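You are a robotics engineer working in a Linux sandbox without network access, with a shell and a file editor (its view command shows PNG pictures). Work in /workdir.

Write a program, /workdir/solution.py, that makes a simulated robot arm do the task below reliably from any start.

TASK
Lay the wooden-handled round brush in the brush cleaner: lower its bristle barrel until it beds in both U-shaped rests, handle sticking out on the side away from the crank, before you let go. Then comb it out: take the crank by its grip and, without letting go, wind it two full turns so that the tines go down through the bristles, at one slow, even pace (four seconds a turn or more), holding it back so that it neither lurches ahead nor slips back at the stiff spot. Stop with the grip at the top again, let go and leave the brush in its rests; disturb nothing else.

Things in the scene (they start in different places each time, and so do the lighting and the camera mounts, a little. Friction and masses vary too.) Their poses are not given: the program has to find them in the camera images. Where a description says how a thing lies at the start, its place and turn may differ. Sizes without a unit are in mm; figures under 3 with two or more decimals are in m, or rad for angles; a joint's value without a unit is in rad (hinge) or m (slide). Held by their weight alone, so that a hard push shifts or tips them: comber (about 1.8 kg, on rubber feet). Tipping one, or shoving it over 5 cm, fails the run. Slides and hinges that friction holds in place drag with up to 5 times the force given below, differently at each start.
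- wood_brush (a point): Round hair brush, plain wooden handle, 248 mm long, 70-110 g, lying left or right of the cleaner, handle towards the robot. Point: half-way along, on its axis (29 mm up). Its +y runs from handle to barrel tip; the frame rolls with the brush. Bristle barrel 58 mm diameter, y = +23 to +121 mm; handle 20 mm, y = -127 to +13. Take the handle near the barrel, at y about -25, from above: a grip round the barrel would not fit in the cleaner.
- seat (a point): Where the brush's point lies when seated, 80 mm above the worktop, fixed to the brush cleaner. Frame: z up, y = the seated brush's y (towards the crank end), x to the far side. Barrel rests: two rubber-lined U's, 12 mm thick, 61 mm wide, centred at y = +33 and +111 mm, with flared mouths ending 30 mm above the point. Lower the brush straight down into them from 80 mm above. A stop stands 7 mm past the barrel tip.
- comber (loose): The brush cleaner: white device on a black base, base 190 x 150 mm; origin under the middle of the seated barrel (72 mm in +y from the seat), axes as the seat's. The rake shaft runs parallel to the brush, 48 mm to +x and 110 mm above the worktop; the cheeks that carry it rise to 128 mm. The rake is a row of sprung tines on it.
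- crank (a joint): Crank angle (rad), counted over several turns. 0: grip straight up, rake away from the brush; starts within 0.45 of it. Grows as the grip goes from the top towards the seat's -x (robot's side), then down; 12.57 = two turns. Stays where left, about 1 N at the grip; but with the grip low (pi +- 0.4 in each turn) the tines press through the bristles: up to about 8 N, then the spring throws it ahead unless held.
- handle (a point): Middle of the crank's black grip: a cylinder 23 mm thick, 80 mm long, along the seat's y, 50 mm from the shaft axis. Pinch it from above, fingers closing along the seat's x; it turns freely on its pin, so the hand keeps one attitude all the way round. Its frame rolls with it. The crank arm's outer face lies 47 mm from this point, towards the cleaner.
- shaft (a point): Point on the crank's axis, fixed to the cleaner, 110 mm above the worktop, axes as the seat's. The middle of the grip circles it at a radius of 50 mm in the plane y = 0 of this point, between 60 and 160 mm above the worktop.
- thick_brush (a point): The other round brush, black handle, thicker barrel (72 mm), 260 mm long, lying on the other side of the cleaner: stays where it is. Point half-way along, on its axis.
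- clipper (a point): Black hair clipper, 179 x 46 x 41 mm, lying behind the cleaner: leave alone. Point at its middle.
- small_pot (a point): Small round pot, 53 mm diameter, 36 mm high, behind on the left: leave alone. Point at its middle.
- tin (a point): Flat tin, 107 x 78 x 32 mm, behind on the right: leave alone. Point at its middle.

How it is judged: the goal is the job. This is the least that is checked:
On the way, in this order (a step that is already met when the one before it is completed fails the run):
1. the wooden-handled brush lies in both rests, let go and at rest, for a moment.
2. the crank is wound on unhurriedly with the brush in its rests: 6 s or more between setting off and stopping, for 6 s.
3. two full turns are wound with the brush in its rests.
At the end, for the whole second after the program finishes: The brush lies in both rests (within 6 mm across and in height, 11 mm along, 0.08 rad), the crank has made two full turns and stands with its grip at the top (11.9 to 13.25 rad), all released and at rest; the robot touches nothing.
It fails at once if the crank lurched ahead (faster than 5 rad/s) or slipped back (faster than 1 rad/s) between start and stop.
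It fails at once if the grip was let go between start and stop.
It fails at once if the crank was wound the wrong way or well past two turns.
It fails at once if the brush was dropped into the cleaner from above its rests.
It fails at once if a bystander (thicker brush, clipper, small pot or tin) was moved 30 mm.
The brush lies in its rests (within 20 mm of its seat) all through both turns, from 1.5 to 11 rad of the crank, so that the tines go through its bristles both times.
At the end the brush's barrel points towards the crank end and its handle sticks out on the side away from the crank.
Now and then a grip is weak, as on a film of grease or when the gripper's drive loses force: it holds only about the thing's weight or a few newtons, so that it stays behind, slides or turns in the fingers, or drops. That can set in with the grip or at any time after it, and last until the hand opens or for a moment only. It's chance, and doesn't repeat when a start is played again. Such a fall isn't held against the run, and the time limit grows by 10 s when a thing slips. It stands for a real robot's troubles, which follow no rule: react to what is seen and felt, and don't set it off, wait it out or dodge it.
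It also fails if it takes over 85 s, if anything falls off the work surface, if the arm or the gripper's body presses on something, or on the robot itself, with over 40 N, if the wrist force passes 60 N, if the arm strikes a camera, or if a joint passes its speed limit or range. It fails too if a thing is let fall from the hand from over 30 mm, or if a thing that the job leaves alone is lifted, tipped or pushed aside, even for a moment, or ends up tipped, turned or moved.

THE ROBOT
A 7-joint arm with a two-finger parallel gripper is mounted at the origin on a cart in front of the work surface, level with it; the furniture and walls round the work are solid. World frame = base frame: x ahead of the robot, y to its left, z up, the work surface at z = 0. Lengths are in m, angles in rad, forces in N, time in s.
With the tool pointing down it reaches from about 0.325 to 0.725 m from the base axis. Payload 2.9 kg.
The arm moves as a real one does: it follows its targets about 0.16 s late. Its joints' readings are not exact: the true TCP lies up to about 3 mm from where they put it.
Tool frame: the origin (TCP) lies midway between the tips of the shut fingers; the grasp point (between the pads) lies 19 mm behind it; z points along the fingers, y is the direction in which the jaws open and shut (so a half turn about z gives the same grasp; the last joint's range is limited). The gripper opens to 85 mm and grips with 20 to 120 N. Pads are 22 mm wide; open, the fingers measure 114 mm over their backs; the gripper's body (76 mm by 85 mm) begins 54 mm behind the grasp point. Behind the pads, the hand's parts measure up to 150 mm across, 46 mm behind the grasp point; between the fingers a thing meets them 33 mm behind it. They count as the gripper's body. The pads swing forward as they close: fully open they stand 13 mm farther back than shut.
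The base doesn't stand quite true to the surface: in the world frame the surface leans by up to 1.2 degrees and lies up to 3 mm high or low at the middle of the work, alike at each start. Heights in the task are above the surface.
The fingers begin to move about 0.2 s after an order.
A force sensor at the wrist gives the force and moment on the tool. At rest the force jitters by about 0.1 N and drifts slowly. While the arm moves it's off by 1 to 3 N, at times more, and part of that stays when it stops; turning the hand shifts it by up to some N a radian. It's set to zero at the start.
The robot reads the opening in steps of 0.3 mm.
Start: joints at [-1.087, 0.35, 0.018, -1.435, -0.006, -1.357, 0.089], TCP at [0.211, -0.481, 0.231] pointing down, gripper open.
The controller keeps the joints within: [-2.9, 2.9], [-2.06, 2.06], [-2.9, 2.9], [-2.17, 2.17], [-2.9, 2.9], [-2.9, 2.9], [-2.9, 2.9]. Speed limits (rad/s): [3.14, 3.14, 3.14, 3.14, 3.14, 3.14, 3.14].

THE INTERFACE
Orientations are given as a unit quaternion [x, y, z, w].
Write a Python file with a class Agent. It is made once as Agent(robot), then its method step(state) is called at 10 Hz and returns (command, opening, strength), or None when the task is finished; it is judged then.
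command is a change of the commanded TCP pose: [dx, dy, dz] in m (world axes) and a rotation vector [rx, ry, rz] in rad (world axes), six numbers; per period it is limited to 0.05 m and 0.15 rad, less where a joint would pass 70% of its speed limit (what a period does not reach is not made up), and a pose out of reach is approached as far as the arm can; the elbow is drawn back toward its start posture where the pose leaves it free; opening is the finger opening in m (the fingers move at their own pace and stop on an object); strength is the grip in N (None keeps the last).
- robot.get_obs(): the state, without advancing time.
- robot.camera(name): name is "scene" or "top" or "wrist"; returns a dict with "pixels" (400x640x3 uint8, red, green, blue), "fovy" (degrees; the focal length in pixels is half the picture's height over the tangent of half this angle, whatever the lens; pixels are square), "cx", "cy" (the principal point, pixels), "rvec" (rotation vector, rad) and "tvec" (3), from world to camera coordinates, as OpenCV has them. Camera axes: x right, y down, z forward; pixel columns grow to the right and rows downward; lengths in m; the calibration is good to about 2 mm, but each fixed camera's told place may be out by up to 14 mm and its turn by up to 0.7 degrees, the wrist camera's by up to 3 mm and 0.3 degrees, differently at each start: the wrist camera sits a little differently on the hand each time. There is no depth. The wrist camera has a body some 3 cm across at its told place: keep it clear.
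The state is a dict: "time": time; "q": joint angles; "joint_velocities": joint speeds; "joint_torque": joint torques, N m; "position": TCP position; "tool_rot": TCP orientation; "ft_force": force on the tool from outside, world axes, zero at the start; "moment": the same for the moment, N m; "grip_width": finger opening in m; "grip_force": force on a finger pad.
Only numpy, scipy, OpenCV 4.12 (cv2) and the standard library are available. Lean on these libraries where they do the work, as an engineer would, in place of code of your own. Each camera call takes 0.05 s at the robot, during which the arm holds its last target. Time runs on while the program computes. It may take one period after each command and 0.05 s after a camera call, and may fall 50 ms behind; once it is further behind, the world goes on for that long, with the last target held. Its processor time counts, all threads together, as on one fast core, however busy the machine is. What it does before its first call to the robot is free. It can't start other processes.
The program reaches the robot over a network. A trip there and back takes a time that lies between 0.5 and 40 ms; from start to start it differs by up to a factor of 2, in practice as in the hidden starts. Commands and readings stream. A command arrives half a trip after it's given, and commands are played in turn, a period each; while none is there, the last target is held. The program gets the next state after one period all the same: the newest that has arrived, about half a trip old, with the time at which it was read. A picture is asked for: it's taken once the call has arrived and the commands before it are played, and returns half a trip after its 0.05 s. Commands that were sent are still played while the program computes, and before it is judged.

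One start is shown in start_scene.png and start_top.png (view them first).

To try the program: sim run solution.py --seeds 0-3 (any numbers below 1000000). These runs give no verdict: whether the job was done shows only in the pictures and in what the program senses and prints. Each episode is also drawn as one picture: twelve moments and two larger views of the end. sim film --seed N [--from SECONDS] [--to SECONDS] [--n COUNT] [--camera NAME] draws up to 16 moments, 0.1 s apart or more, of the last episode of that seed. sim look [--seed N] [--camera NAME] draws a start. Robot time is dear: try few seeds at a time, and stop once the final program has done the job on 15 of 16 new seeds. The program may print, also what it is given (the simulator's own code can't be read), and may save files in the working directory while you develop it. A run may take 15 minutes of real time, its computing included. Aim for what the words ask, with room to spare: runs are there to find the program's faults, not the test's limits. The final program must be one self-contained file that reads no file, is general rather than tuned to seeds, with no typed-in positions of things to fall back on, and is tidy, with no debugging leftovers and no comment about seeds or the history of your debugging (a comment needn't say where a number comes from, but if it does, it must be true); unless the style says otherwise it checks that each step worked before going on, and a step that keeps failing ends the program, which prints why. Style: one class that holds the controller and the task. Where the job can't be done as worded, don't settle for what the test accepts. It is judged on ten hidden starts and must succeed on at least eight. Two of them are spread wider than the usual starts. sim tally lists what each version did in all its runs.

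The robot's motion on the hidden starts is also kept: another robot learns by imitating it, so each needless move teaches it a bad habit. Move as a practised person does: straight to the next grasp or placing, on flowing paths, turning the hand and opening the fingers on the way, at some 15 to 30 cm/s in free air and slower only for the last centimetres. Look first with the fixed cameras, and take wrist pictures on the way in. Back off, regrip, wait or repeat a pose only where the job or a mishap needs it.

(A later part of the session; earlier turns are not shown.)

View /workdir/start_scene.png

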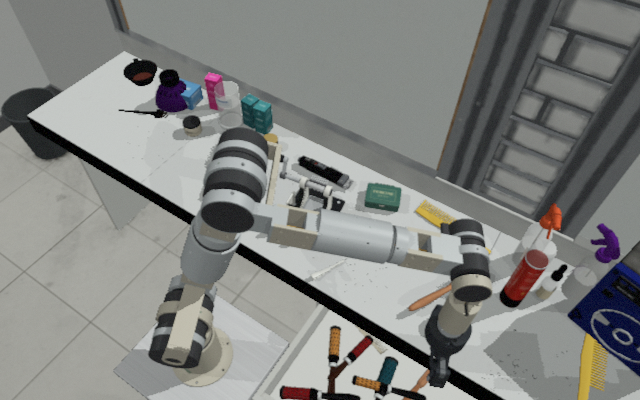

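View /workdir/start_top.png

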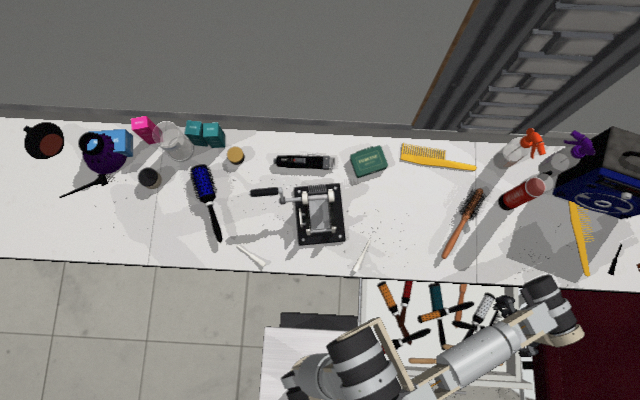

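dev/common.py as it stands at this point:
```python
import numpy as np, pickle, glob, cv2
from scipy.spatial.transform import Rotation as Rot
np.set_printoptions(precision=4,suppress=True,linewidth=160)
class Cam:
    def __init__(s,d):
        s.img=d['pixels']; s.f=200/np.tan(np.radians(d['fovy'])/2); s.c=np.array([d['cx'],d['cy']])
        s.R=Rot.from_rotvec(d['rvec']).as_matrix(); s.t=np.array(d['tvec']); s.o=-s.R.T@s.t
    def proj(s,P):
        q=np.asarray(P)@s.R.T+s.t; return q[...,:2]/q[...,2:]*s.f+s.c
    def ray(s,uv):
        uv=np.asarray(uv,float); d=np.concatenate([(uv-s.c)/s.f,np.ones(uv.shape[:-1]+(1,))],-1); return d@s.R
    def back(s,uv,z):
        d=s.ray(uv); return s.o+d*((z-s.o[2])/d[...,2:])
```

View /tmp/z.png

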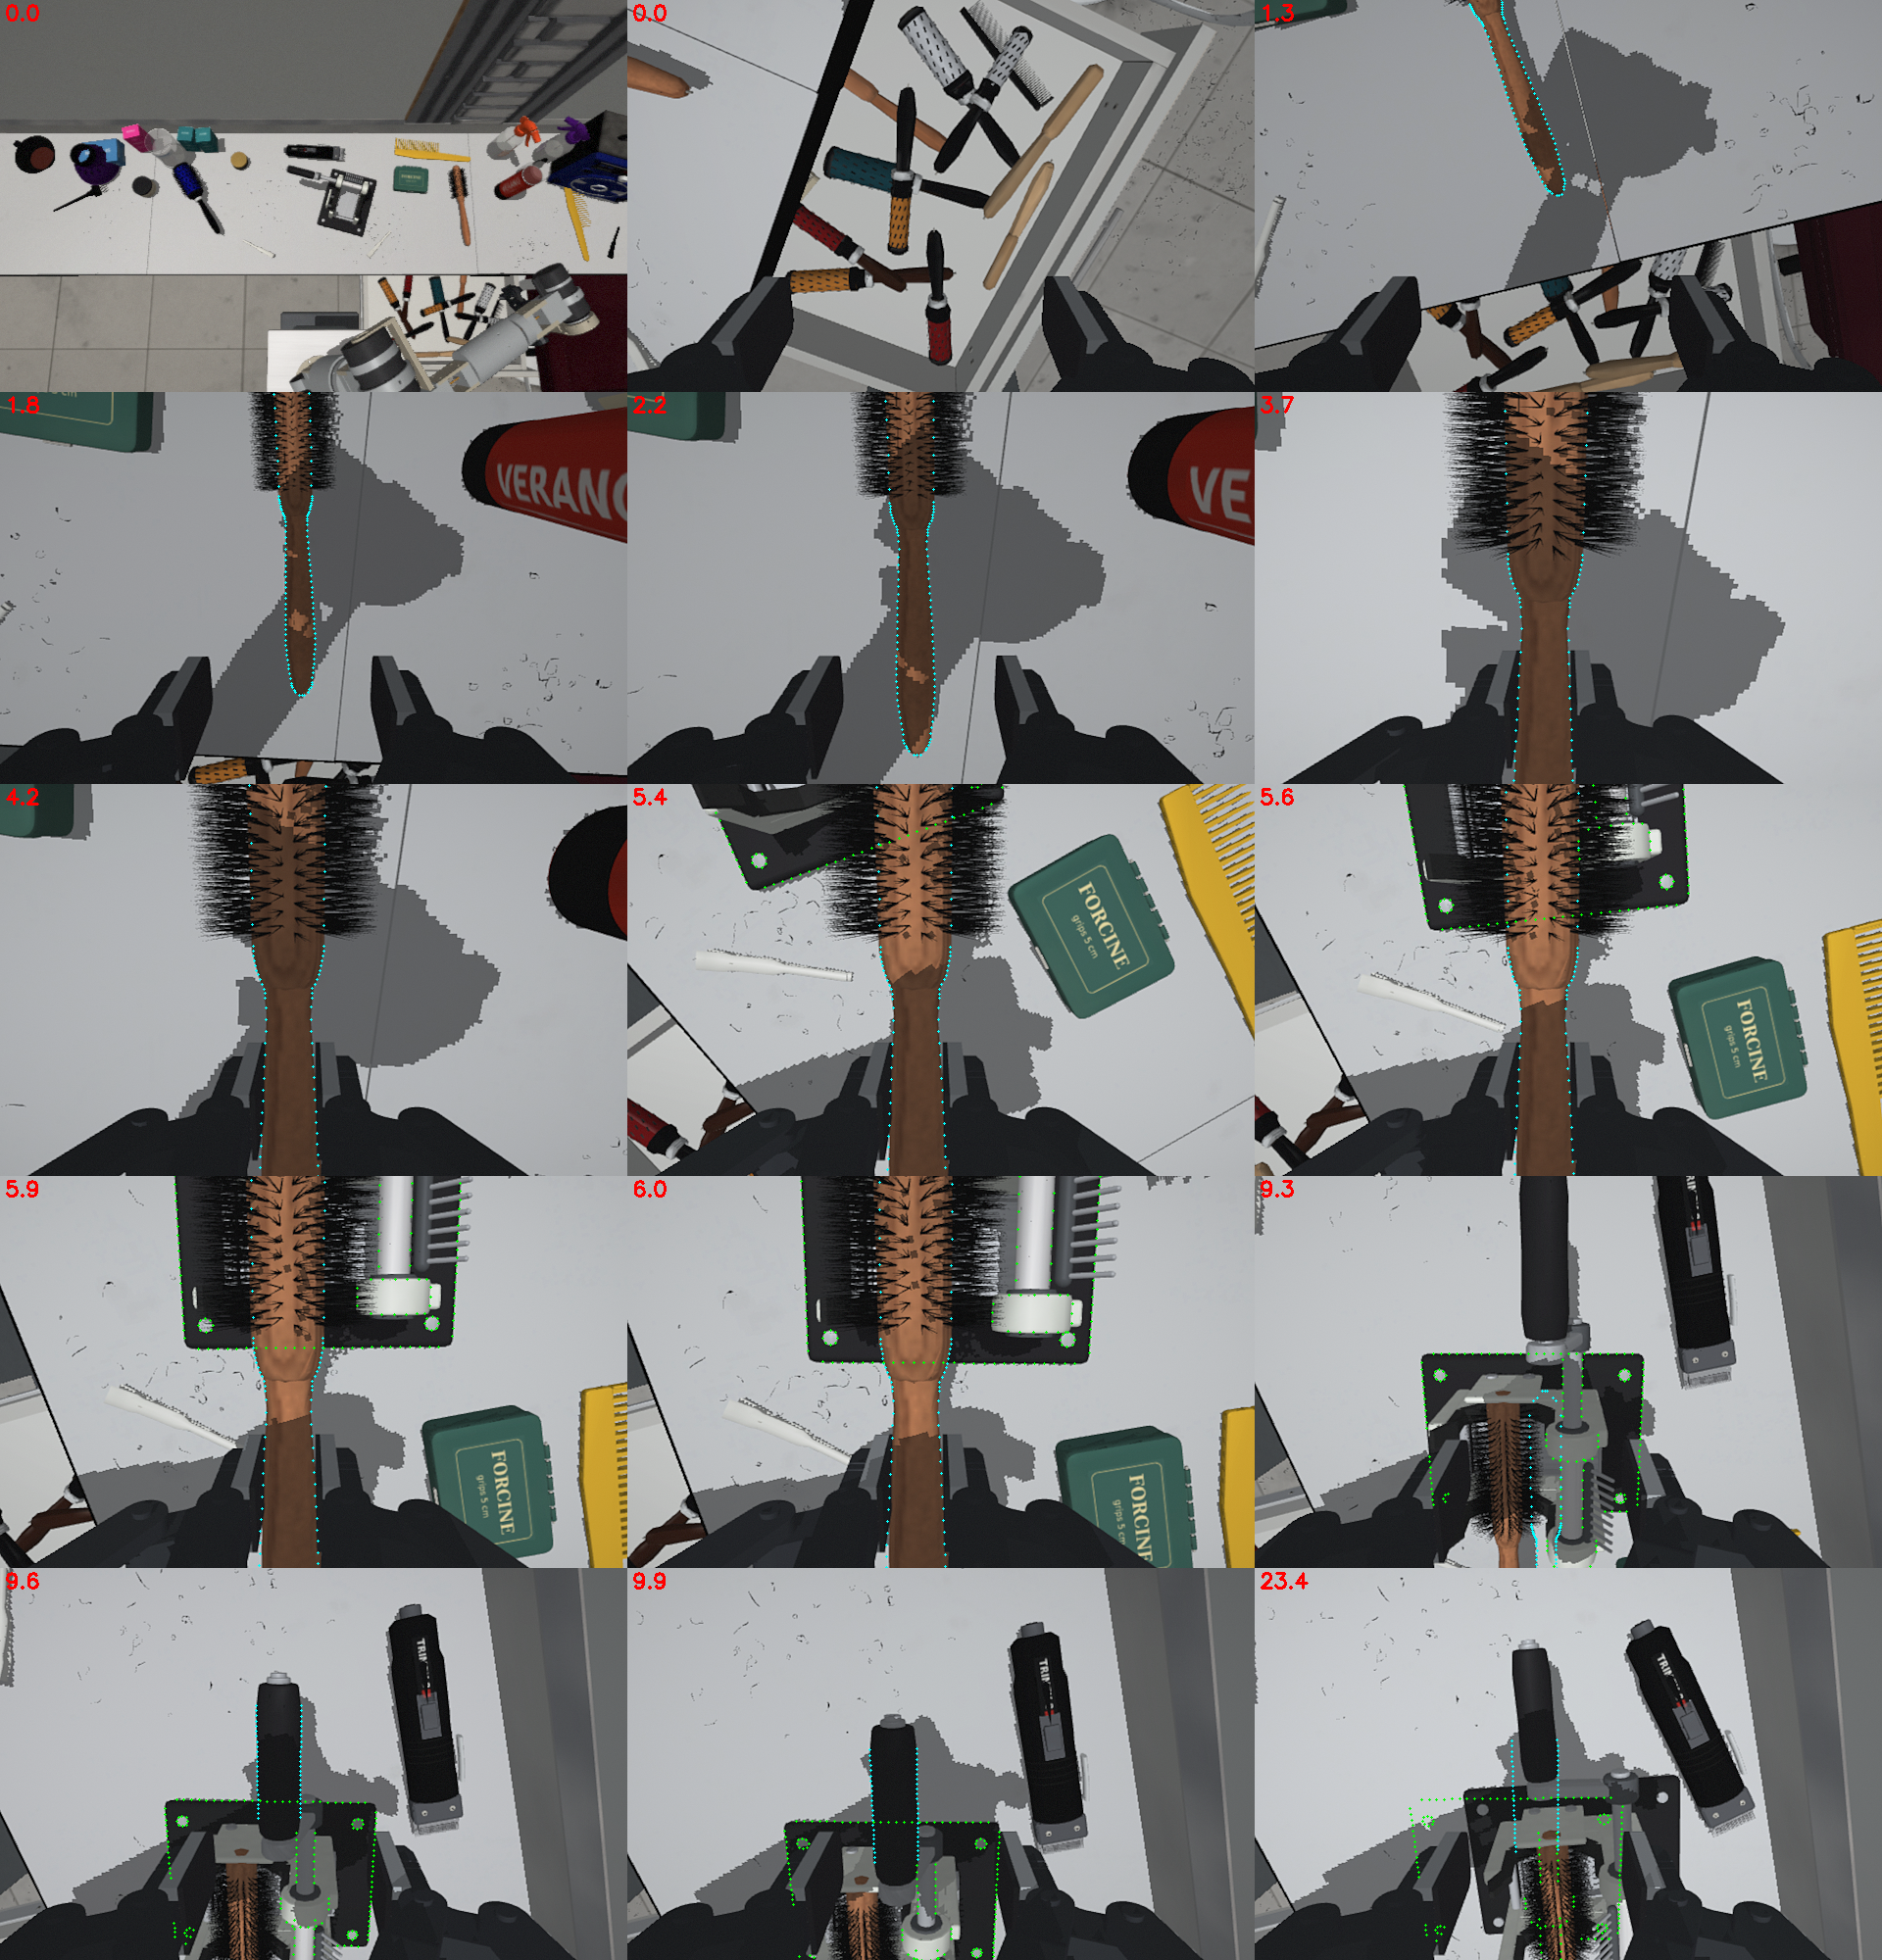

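```bash
cd /workdir; sim film --seed 0 --from 13.4 --to 16.4 --n 16; sim film --seed 0 --from 13.4 --to 16.4 --n 16 --camera wrist
```

View /workdir/pics/film_4_0.png

```text
picture: /workdir/pics/part_0_0.png
picture: /workdir/pics/part_1_0.png
```

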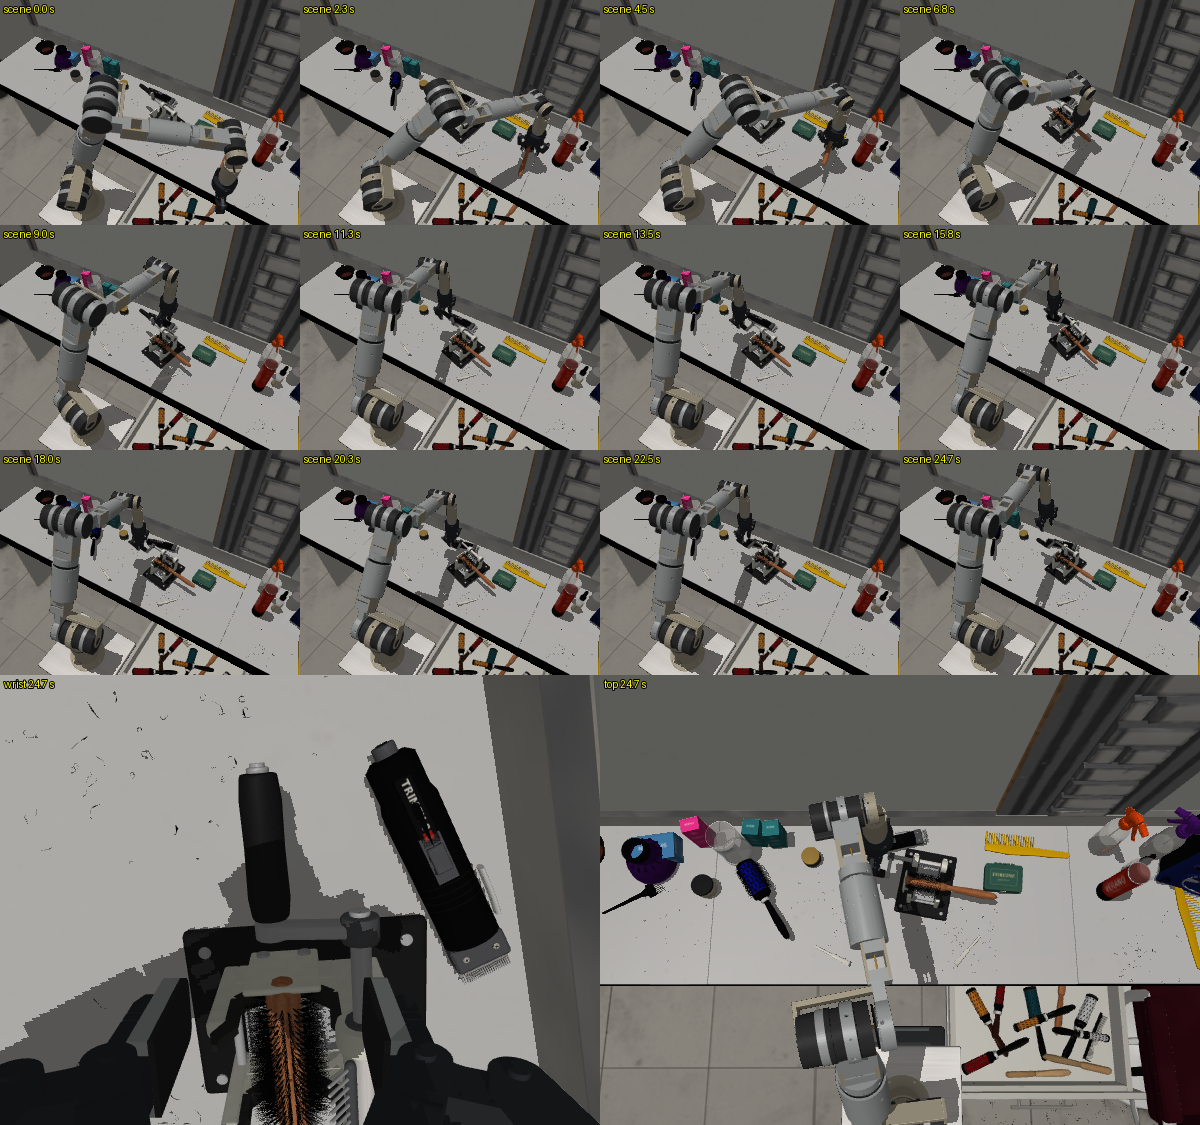

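View /workdir/pics/part_1_0.png

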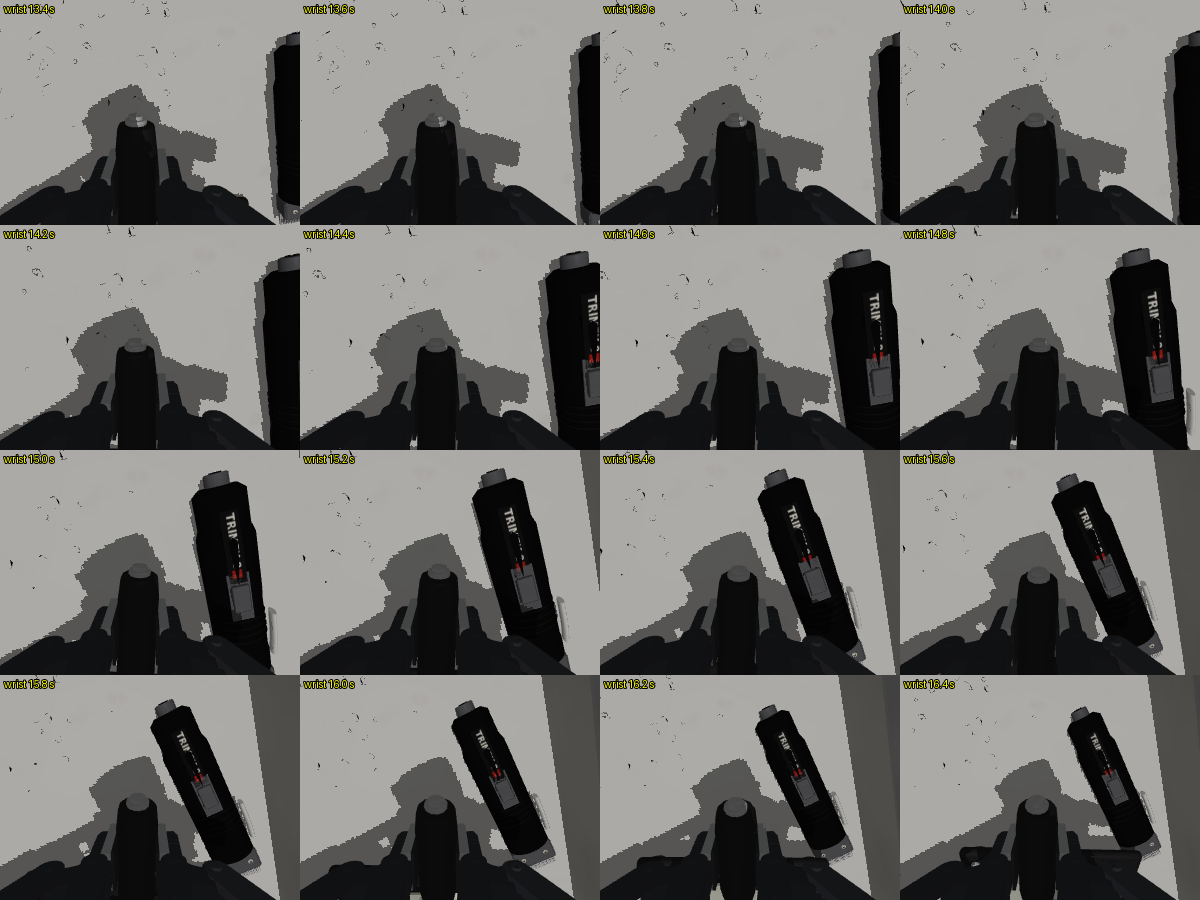

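```bash
cd /workdir/dev; cat > ident.py <<'E'
from common import *
from scipy.optimize import least_squares
from scipy import signal
log,shots,notes=pickle.load(open(sorted(glob.glob('data/run_*'))[0],'rb'))
A=[(l['st']['time'],l['sent'][:3],l['st']['position']) for l in log if l['st']['time']<11.7]
lg,pics=pickle.load(open('data/p1.pkl','rb'))
B=[(s['time'],p,s['position']) for s,p,q in lg if s['time']<17]
cyl=lambda p:np.c_[np.hypot(p[:,0],p[:,1]),np.arctan2(p[:,1],p[:,0])*.55,p[:,2]]
for D in (A,B):
    t=np.array([d[0] for d in D]); u=cyl(np.array([d[1] for d in D])); y=cyl(np.array([d[2] for d in D]))
    T=[0];U=[y[0]]
    for k in range(len(t)-1): T+=[t[k+1]-.1+1e-4,t[k+1]]; U+=[U[-1],u[k]]
    tt=np.arange(0,t[-1],.01); U=np.array(U)
    for ax in range(3):
        ui=np.interp(tt,T,U[:,ax])-U[0,ax]
        def sim(x):
            d,tau,w,z,a,off=x
            o=signal.lsim(([a,2*z*w,w*w],np.polymul([tau,1],[1,2*z*w,w*w])),np.interp(tt-d,tt,ui),tt)[1]
            return (np.interp(t,tt,o)+U[0,ax]+off-y[:,ax])[8:]*1000
        r=least_squares(sim,[.1,.05,7,.2,.5,0],bounds=([0,.005,2,.02,-1,-1],[.3,.3,30,2,2,1])); print(ax,r.x,r.fun.std())
        r0=least_squares(lambda x:(np.interp(t-x[0],tt,ui)+U[0,ax]+x[1]-y[:,ax])[8:]*1000,[.16,0]); print('  pure',r0.x,r0.fun.std())
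        if D is A and ax==1: print(r.fun.round(1))
for l in log:
    if 9.2<l['st']['time']<11.8: print(round(l['st']['time'],2),l['st']['q'],l['st']['joint_torque'][:3],np.degrees(l['trim'][3:]).round(2))
E
python3 ident.py
```

```text
0 [ 0.0435  0.1098  6.7031  2.      0.6073 -0.0013] 0.937984139246138
  pure [ 0.1602 -0.0013] 1.1965826944816564
1 [ 0.085   0.0702  4.9343  0.1363  0.9158 -0.001 ] 2.3907021529146104
  pure [ 0.1576 -0.0009] 2.6849891884713637
[-3.  -0.5  0.9  2.1  1.8  0.8  1.1  0.7 -2.4 -1.1  1.1  4.3  3.2  3.   3.1  2.4  1.8  1.4  1.   0.7  0.3 -0.4 -1.6 -3.1 -2.4 -1.2 -0.6 -0.3 -0.1  0.3  1.1
  2.2  1.7  0.6  0.1  1.1  2.3  2.6  3.   3.8  4.6  5.2  2.8  0.7  3.2  2.2 -0.2  0.9  3.   3.8  1.3 -0.  -0.7 -0.8 -0.5 -0.1  0.3  0.4  0.4  0.2 -0.3 -0.6
 -1.  -1.1 -1.1 -1.1 -0.8 -0.5 -0.3 -0.4 -1.4 -2.9 -2.3 -3.1 -3.4 -3.1 -2.3 -1.2  0.  -3.4 -7.  -3.5 -2.7 -1.6  0.   0.7  2.2  3.5  1.7 -1.7 -4.6 -5.7 -4.5
 -1.3  1.8  4.5  3.  -1.  -3.3 -4.5 -4.4]
2 [0.0762 0.0444 2.     2.     0.636  0.0043] 1.2186903869365209
  pure [0.1639 0.0041] 2.0747754276866908
0 [ 0.0542  0.101   7.0191  0.02    0.9635 -0.0014] 0.6869479574123005
  pure [ 0.1545 -0.0014] 0.740819317957459
1 [ 0.06    0.0946  8.03    0.02    0.6754 -0.0006] 1.3631445945162133
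  pure [ 0.1534 -0.0006] 1.6702026026714558
2 [0.0156 0.1468 9.9866 0.1257 0.3233 0.0031] 0.8015858605338039
  pure [0.1588 0.0031] 0.8704603470878596
9.3 [-0.1209  0.4745  0.229  -1.2817 -0.0513 -1.3894 -1.1998] [  2.6455 -17.6911   2.6195] [-0.01  0.28  0.27]
9.45 [-0.0577  0.5104  0.2455 -1.219  -0.0838 -1.4229 -1.133 ] [  2.1478 -19.0781   2.4989] [-0.03  0.31  0.28]
9.55 [-0.0203  0.5325  0.2498 -1.1843 -0.1004 -1.4403 -1.099 ] [ -0.0113 -19.342    1.0657] [-0.06  0.33  0.29]
9.71 [ 0.0124  0.5602  0.2499 -1.1517 -0.1217 -1.4534 -1.0635] [  2.3492 -20.5975  -1.7761] [-0.12  0.38  0.3 ]
9.81 [ 0.0244  0.5704  0.2466 -1.1489 -0.127  -1.4533 -1.0515] [  1.6322 -22.9089  -2.9858] [-0.2   0.4   0.29]
9.91 [ 0.0323  0.573   0.2373 -1.1593 -0.1277 -1.4329 -1.0453] [  2.3264 -20.8207  -2.6694] [-0.24  0.43  0.34]
10.06 [ 0.0393  0.5729  0.2234 -1.1924 -0.1277 -1.4041 -1.0412] [  2.3627 -28.3992  -2.641 ] [-0.25  0.4   0.37]
10.16 [ 0.0421  0.573   0.2147 -1.2156 -0.1238 -1.3839 -1.0395] [  2.3569 -34.5914  -2.7176] [-0.23  0.36  0.38]
10.26 [ 0.0439  0.573   0.2058 -1.2391 -0.1184 -1.3619 -1.0387] [  4.1941 -36.8624  -2.3371] [-0.17  0.31  0.36]
10.36 [ 0.0512  0.573   0.1923 -1.2595 -0.1141 -1.3401 -1.0386] [  3.1692 -32.0027  -2.317 ] [-0.09  0.25  0.36]
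10.46 [ 0.0584  0.573   0.1866 -1.2766 -0.1103 -1.3184 -1.0386] [  2.6255 -19.7442  -2.6161] [-0.03  0.22  0.38]
10.56 [ 0.0649  0.576   0.1858 -1.2909 -0.1073 -1.298  -1.0401] [  2.6226 -20.2068  -2.6166] [-0.04  0.23  0.41]
10.66 [ 0.073   0.5823  0.1827 -1.3028 -0.1045 -1.2806 -1.0419] [  2.0633 -21.0528  -3.0711] [-0.11  0.25  0.43]
10.76 [ 0.0807  0.5882  0.1761 -1.3108 -0.1022 -1.2679 -1.0437] [  2.0718 -21.4037  -3.1293] [-0.23  0.27  0.44]
10.86 [ 0.0826  0.5925  0.1704 -1.3153 -0.0999 -1.26   -1.0454] [  1.0959 -21.6281  -3.162 ] [-0.36  0.29  0.43]
10.96 [ 0.0799  0.5951  0.1644 -1.3168 -0.098  -1.2562 -1.0472] [ -0.4278 -21.263   -3.0327] [-0.41  0.29  0.42]
11.06 [ 0.0754  0.5967  0.1595 -1.3169 -0.0958 -1.2545 -1.0488] [  0.7944 -21.1607  -3.0796] [-0.35  0.28  0.42]
11.16 [ 0.0743  0.5977  0.1522 -1.3168 -0.094  -1.2542 -1.0503] [  4.3295 -21.069   -2.3009] [-0.21  0.24  0.41]
11.26 [ 0.0774  0.5984  0.1498 -1.3168 -0.0919 -1.2534 -1.0516] [  3.2491 -21.1397  -2.5682] [-0.08  0.2   0.39]
11.36 [ 0.0827  0.5988  0.1514 -1.3169 -0.0898 -1.2527 -1.0527] [  2.0919 -21.3353  -3.3764] [-0.08  0.2   0.39]
11.46 [ 0.0898  0.5991  0.1487 -1.3169 -0.0882 -1.2526 -1.0538] [  2.0729 -21.0496  -3.3036] [-0.08  0.2   0.39]
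11.56 [ 0.0946  0.5995  0.1455 -1.3168 -0.0866 -1.2526 -1.0549] [  2.0533 -21.0873  -3.3369] [-0.08  0.2   0.39]
11.66 [ 0.0968  0.5999  0.1424 -1.3169 -0.0849 -1.2526 -1.0561] [  2.0761 -21.1109  -3.371 ] [-0.08  0.2   0.39]
11.76 [ 0.0969  0.6003  0.1393 -1.3149 -0.0836 -1.2517 -1.0571] [  2.3257 -21.0002  -3.1994] [-0.08  0.2   0.39]
```

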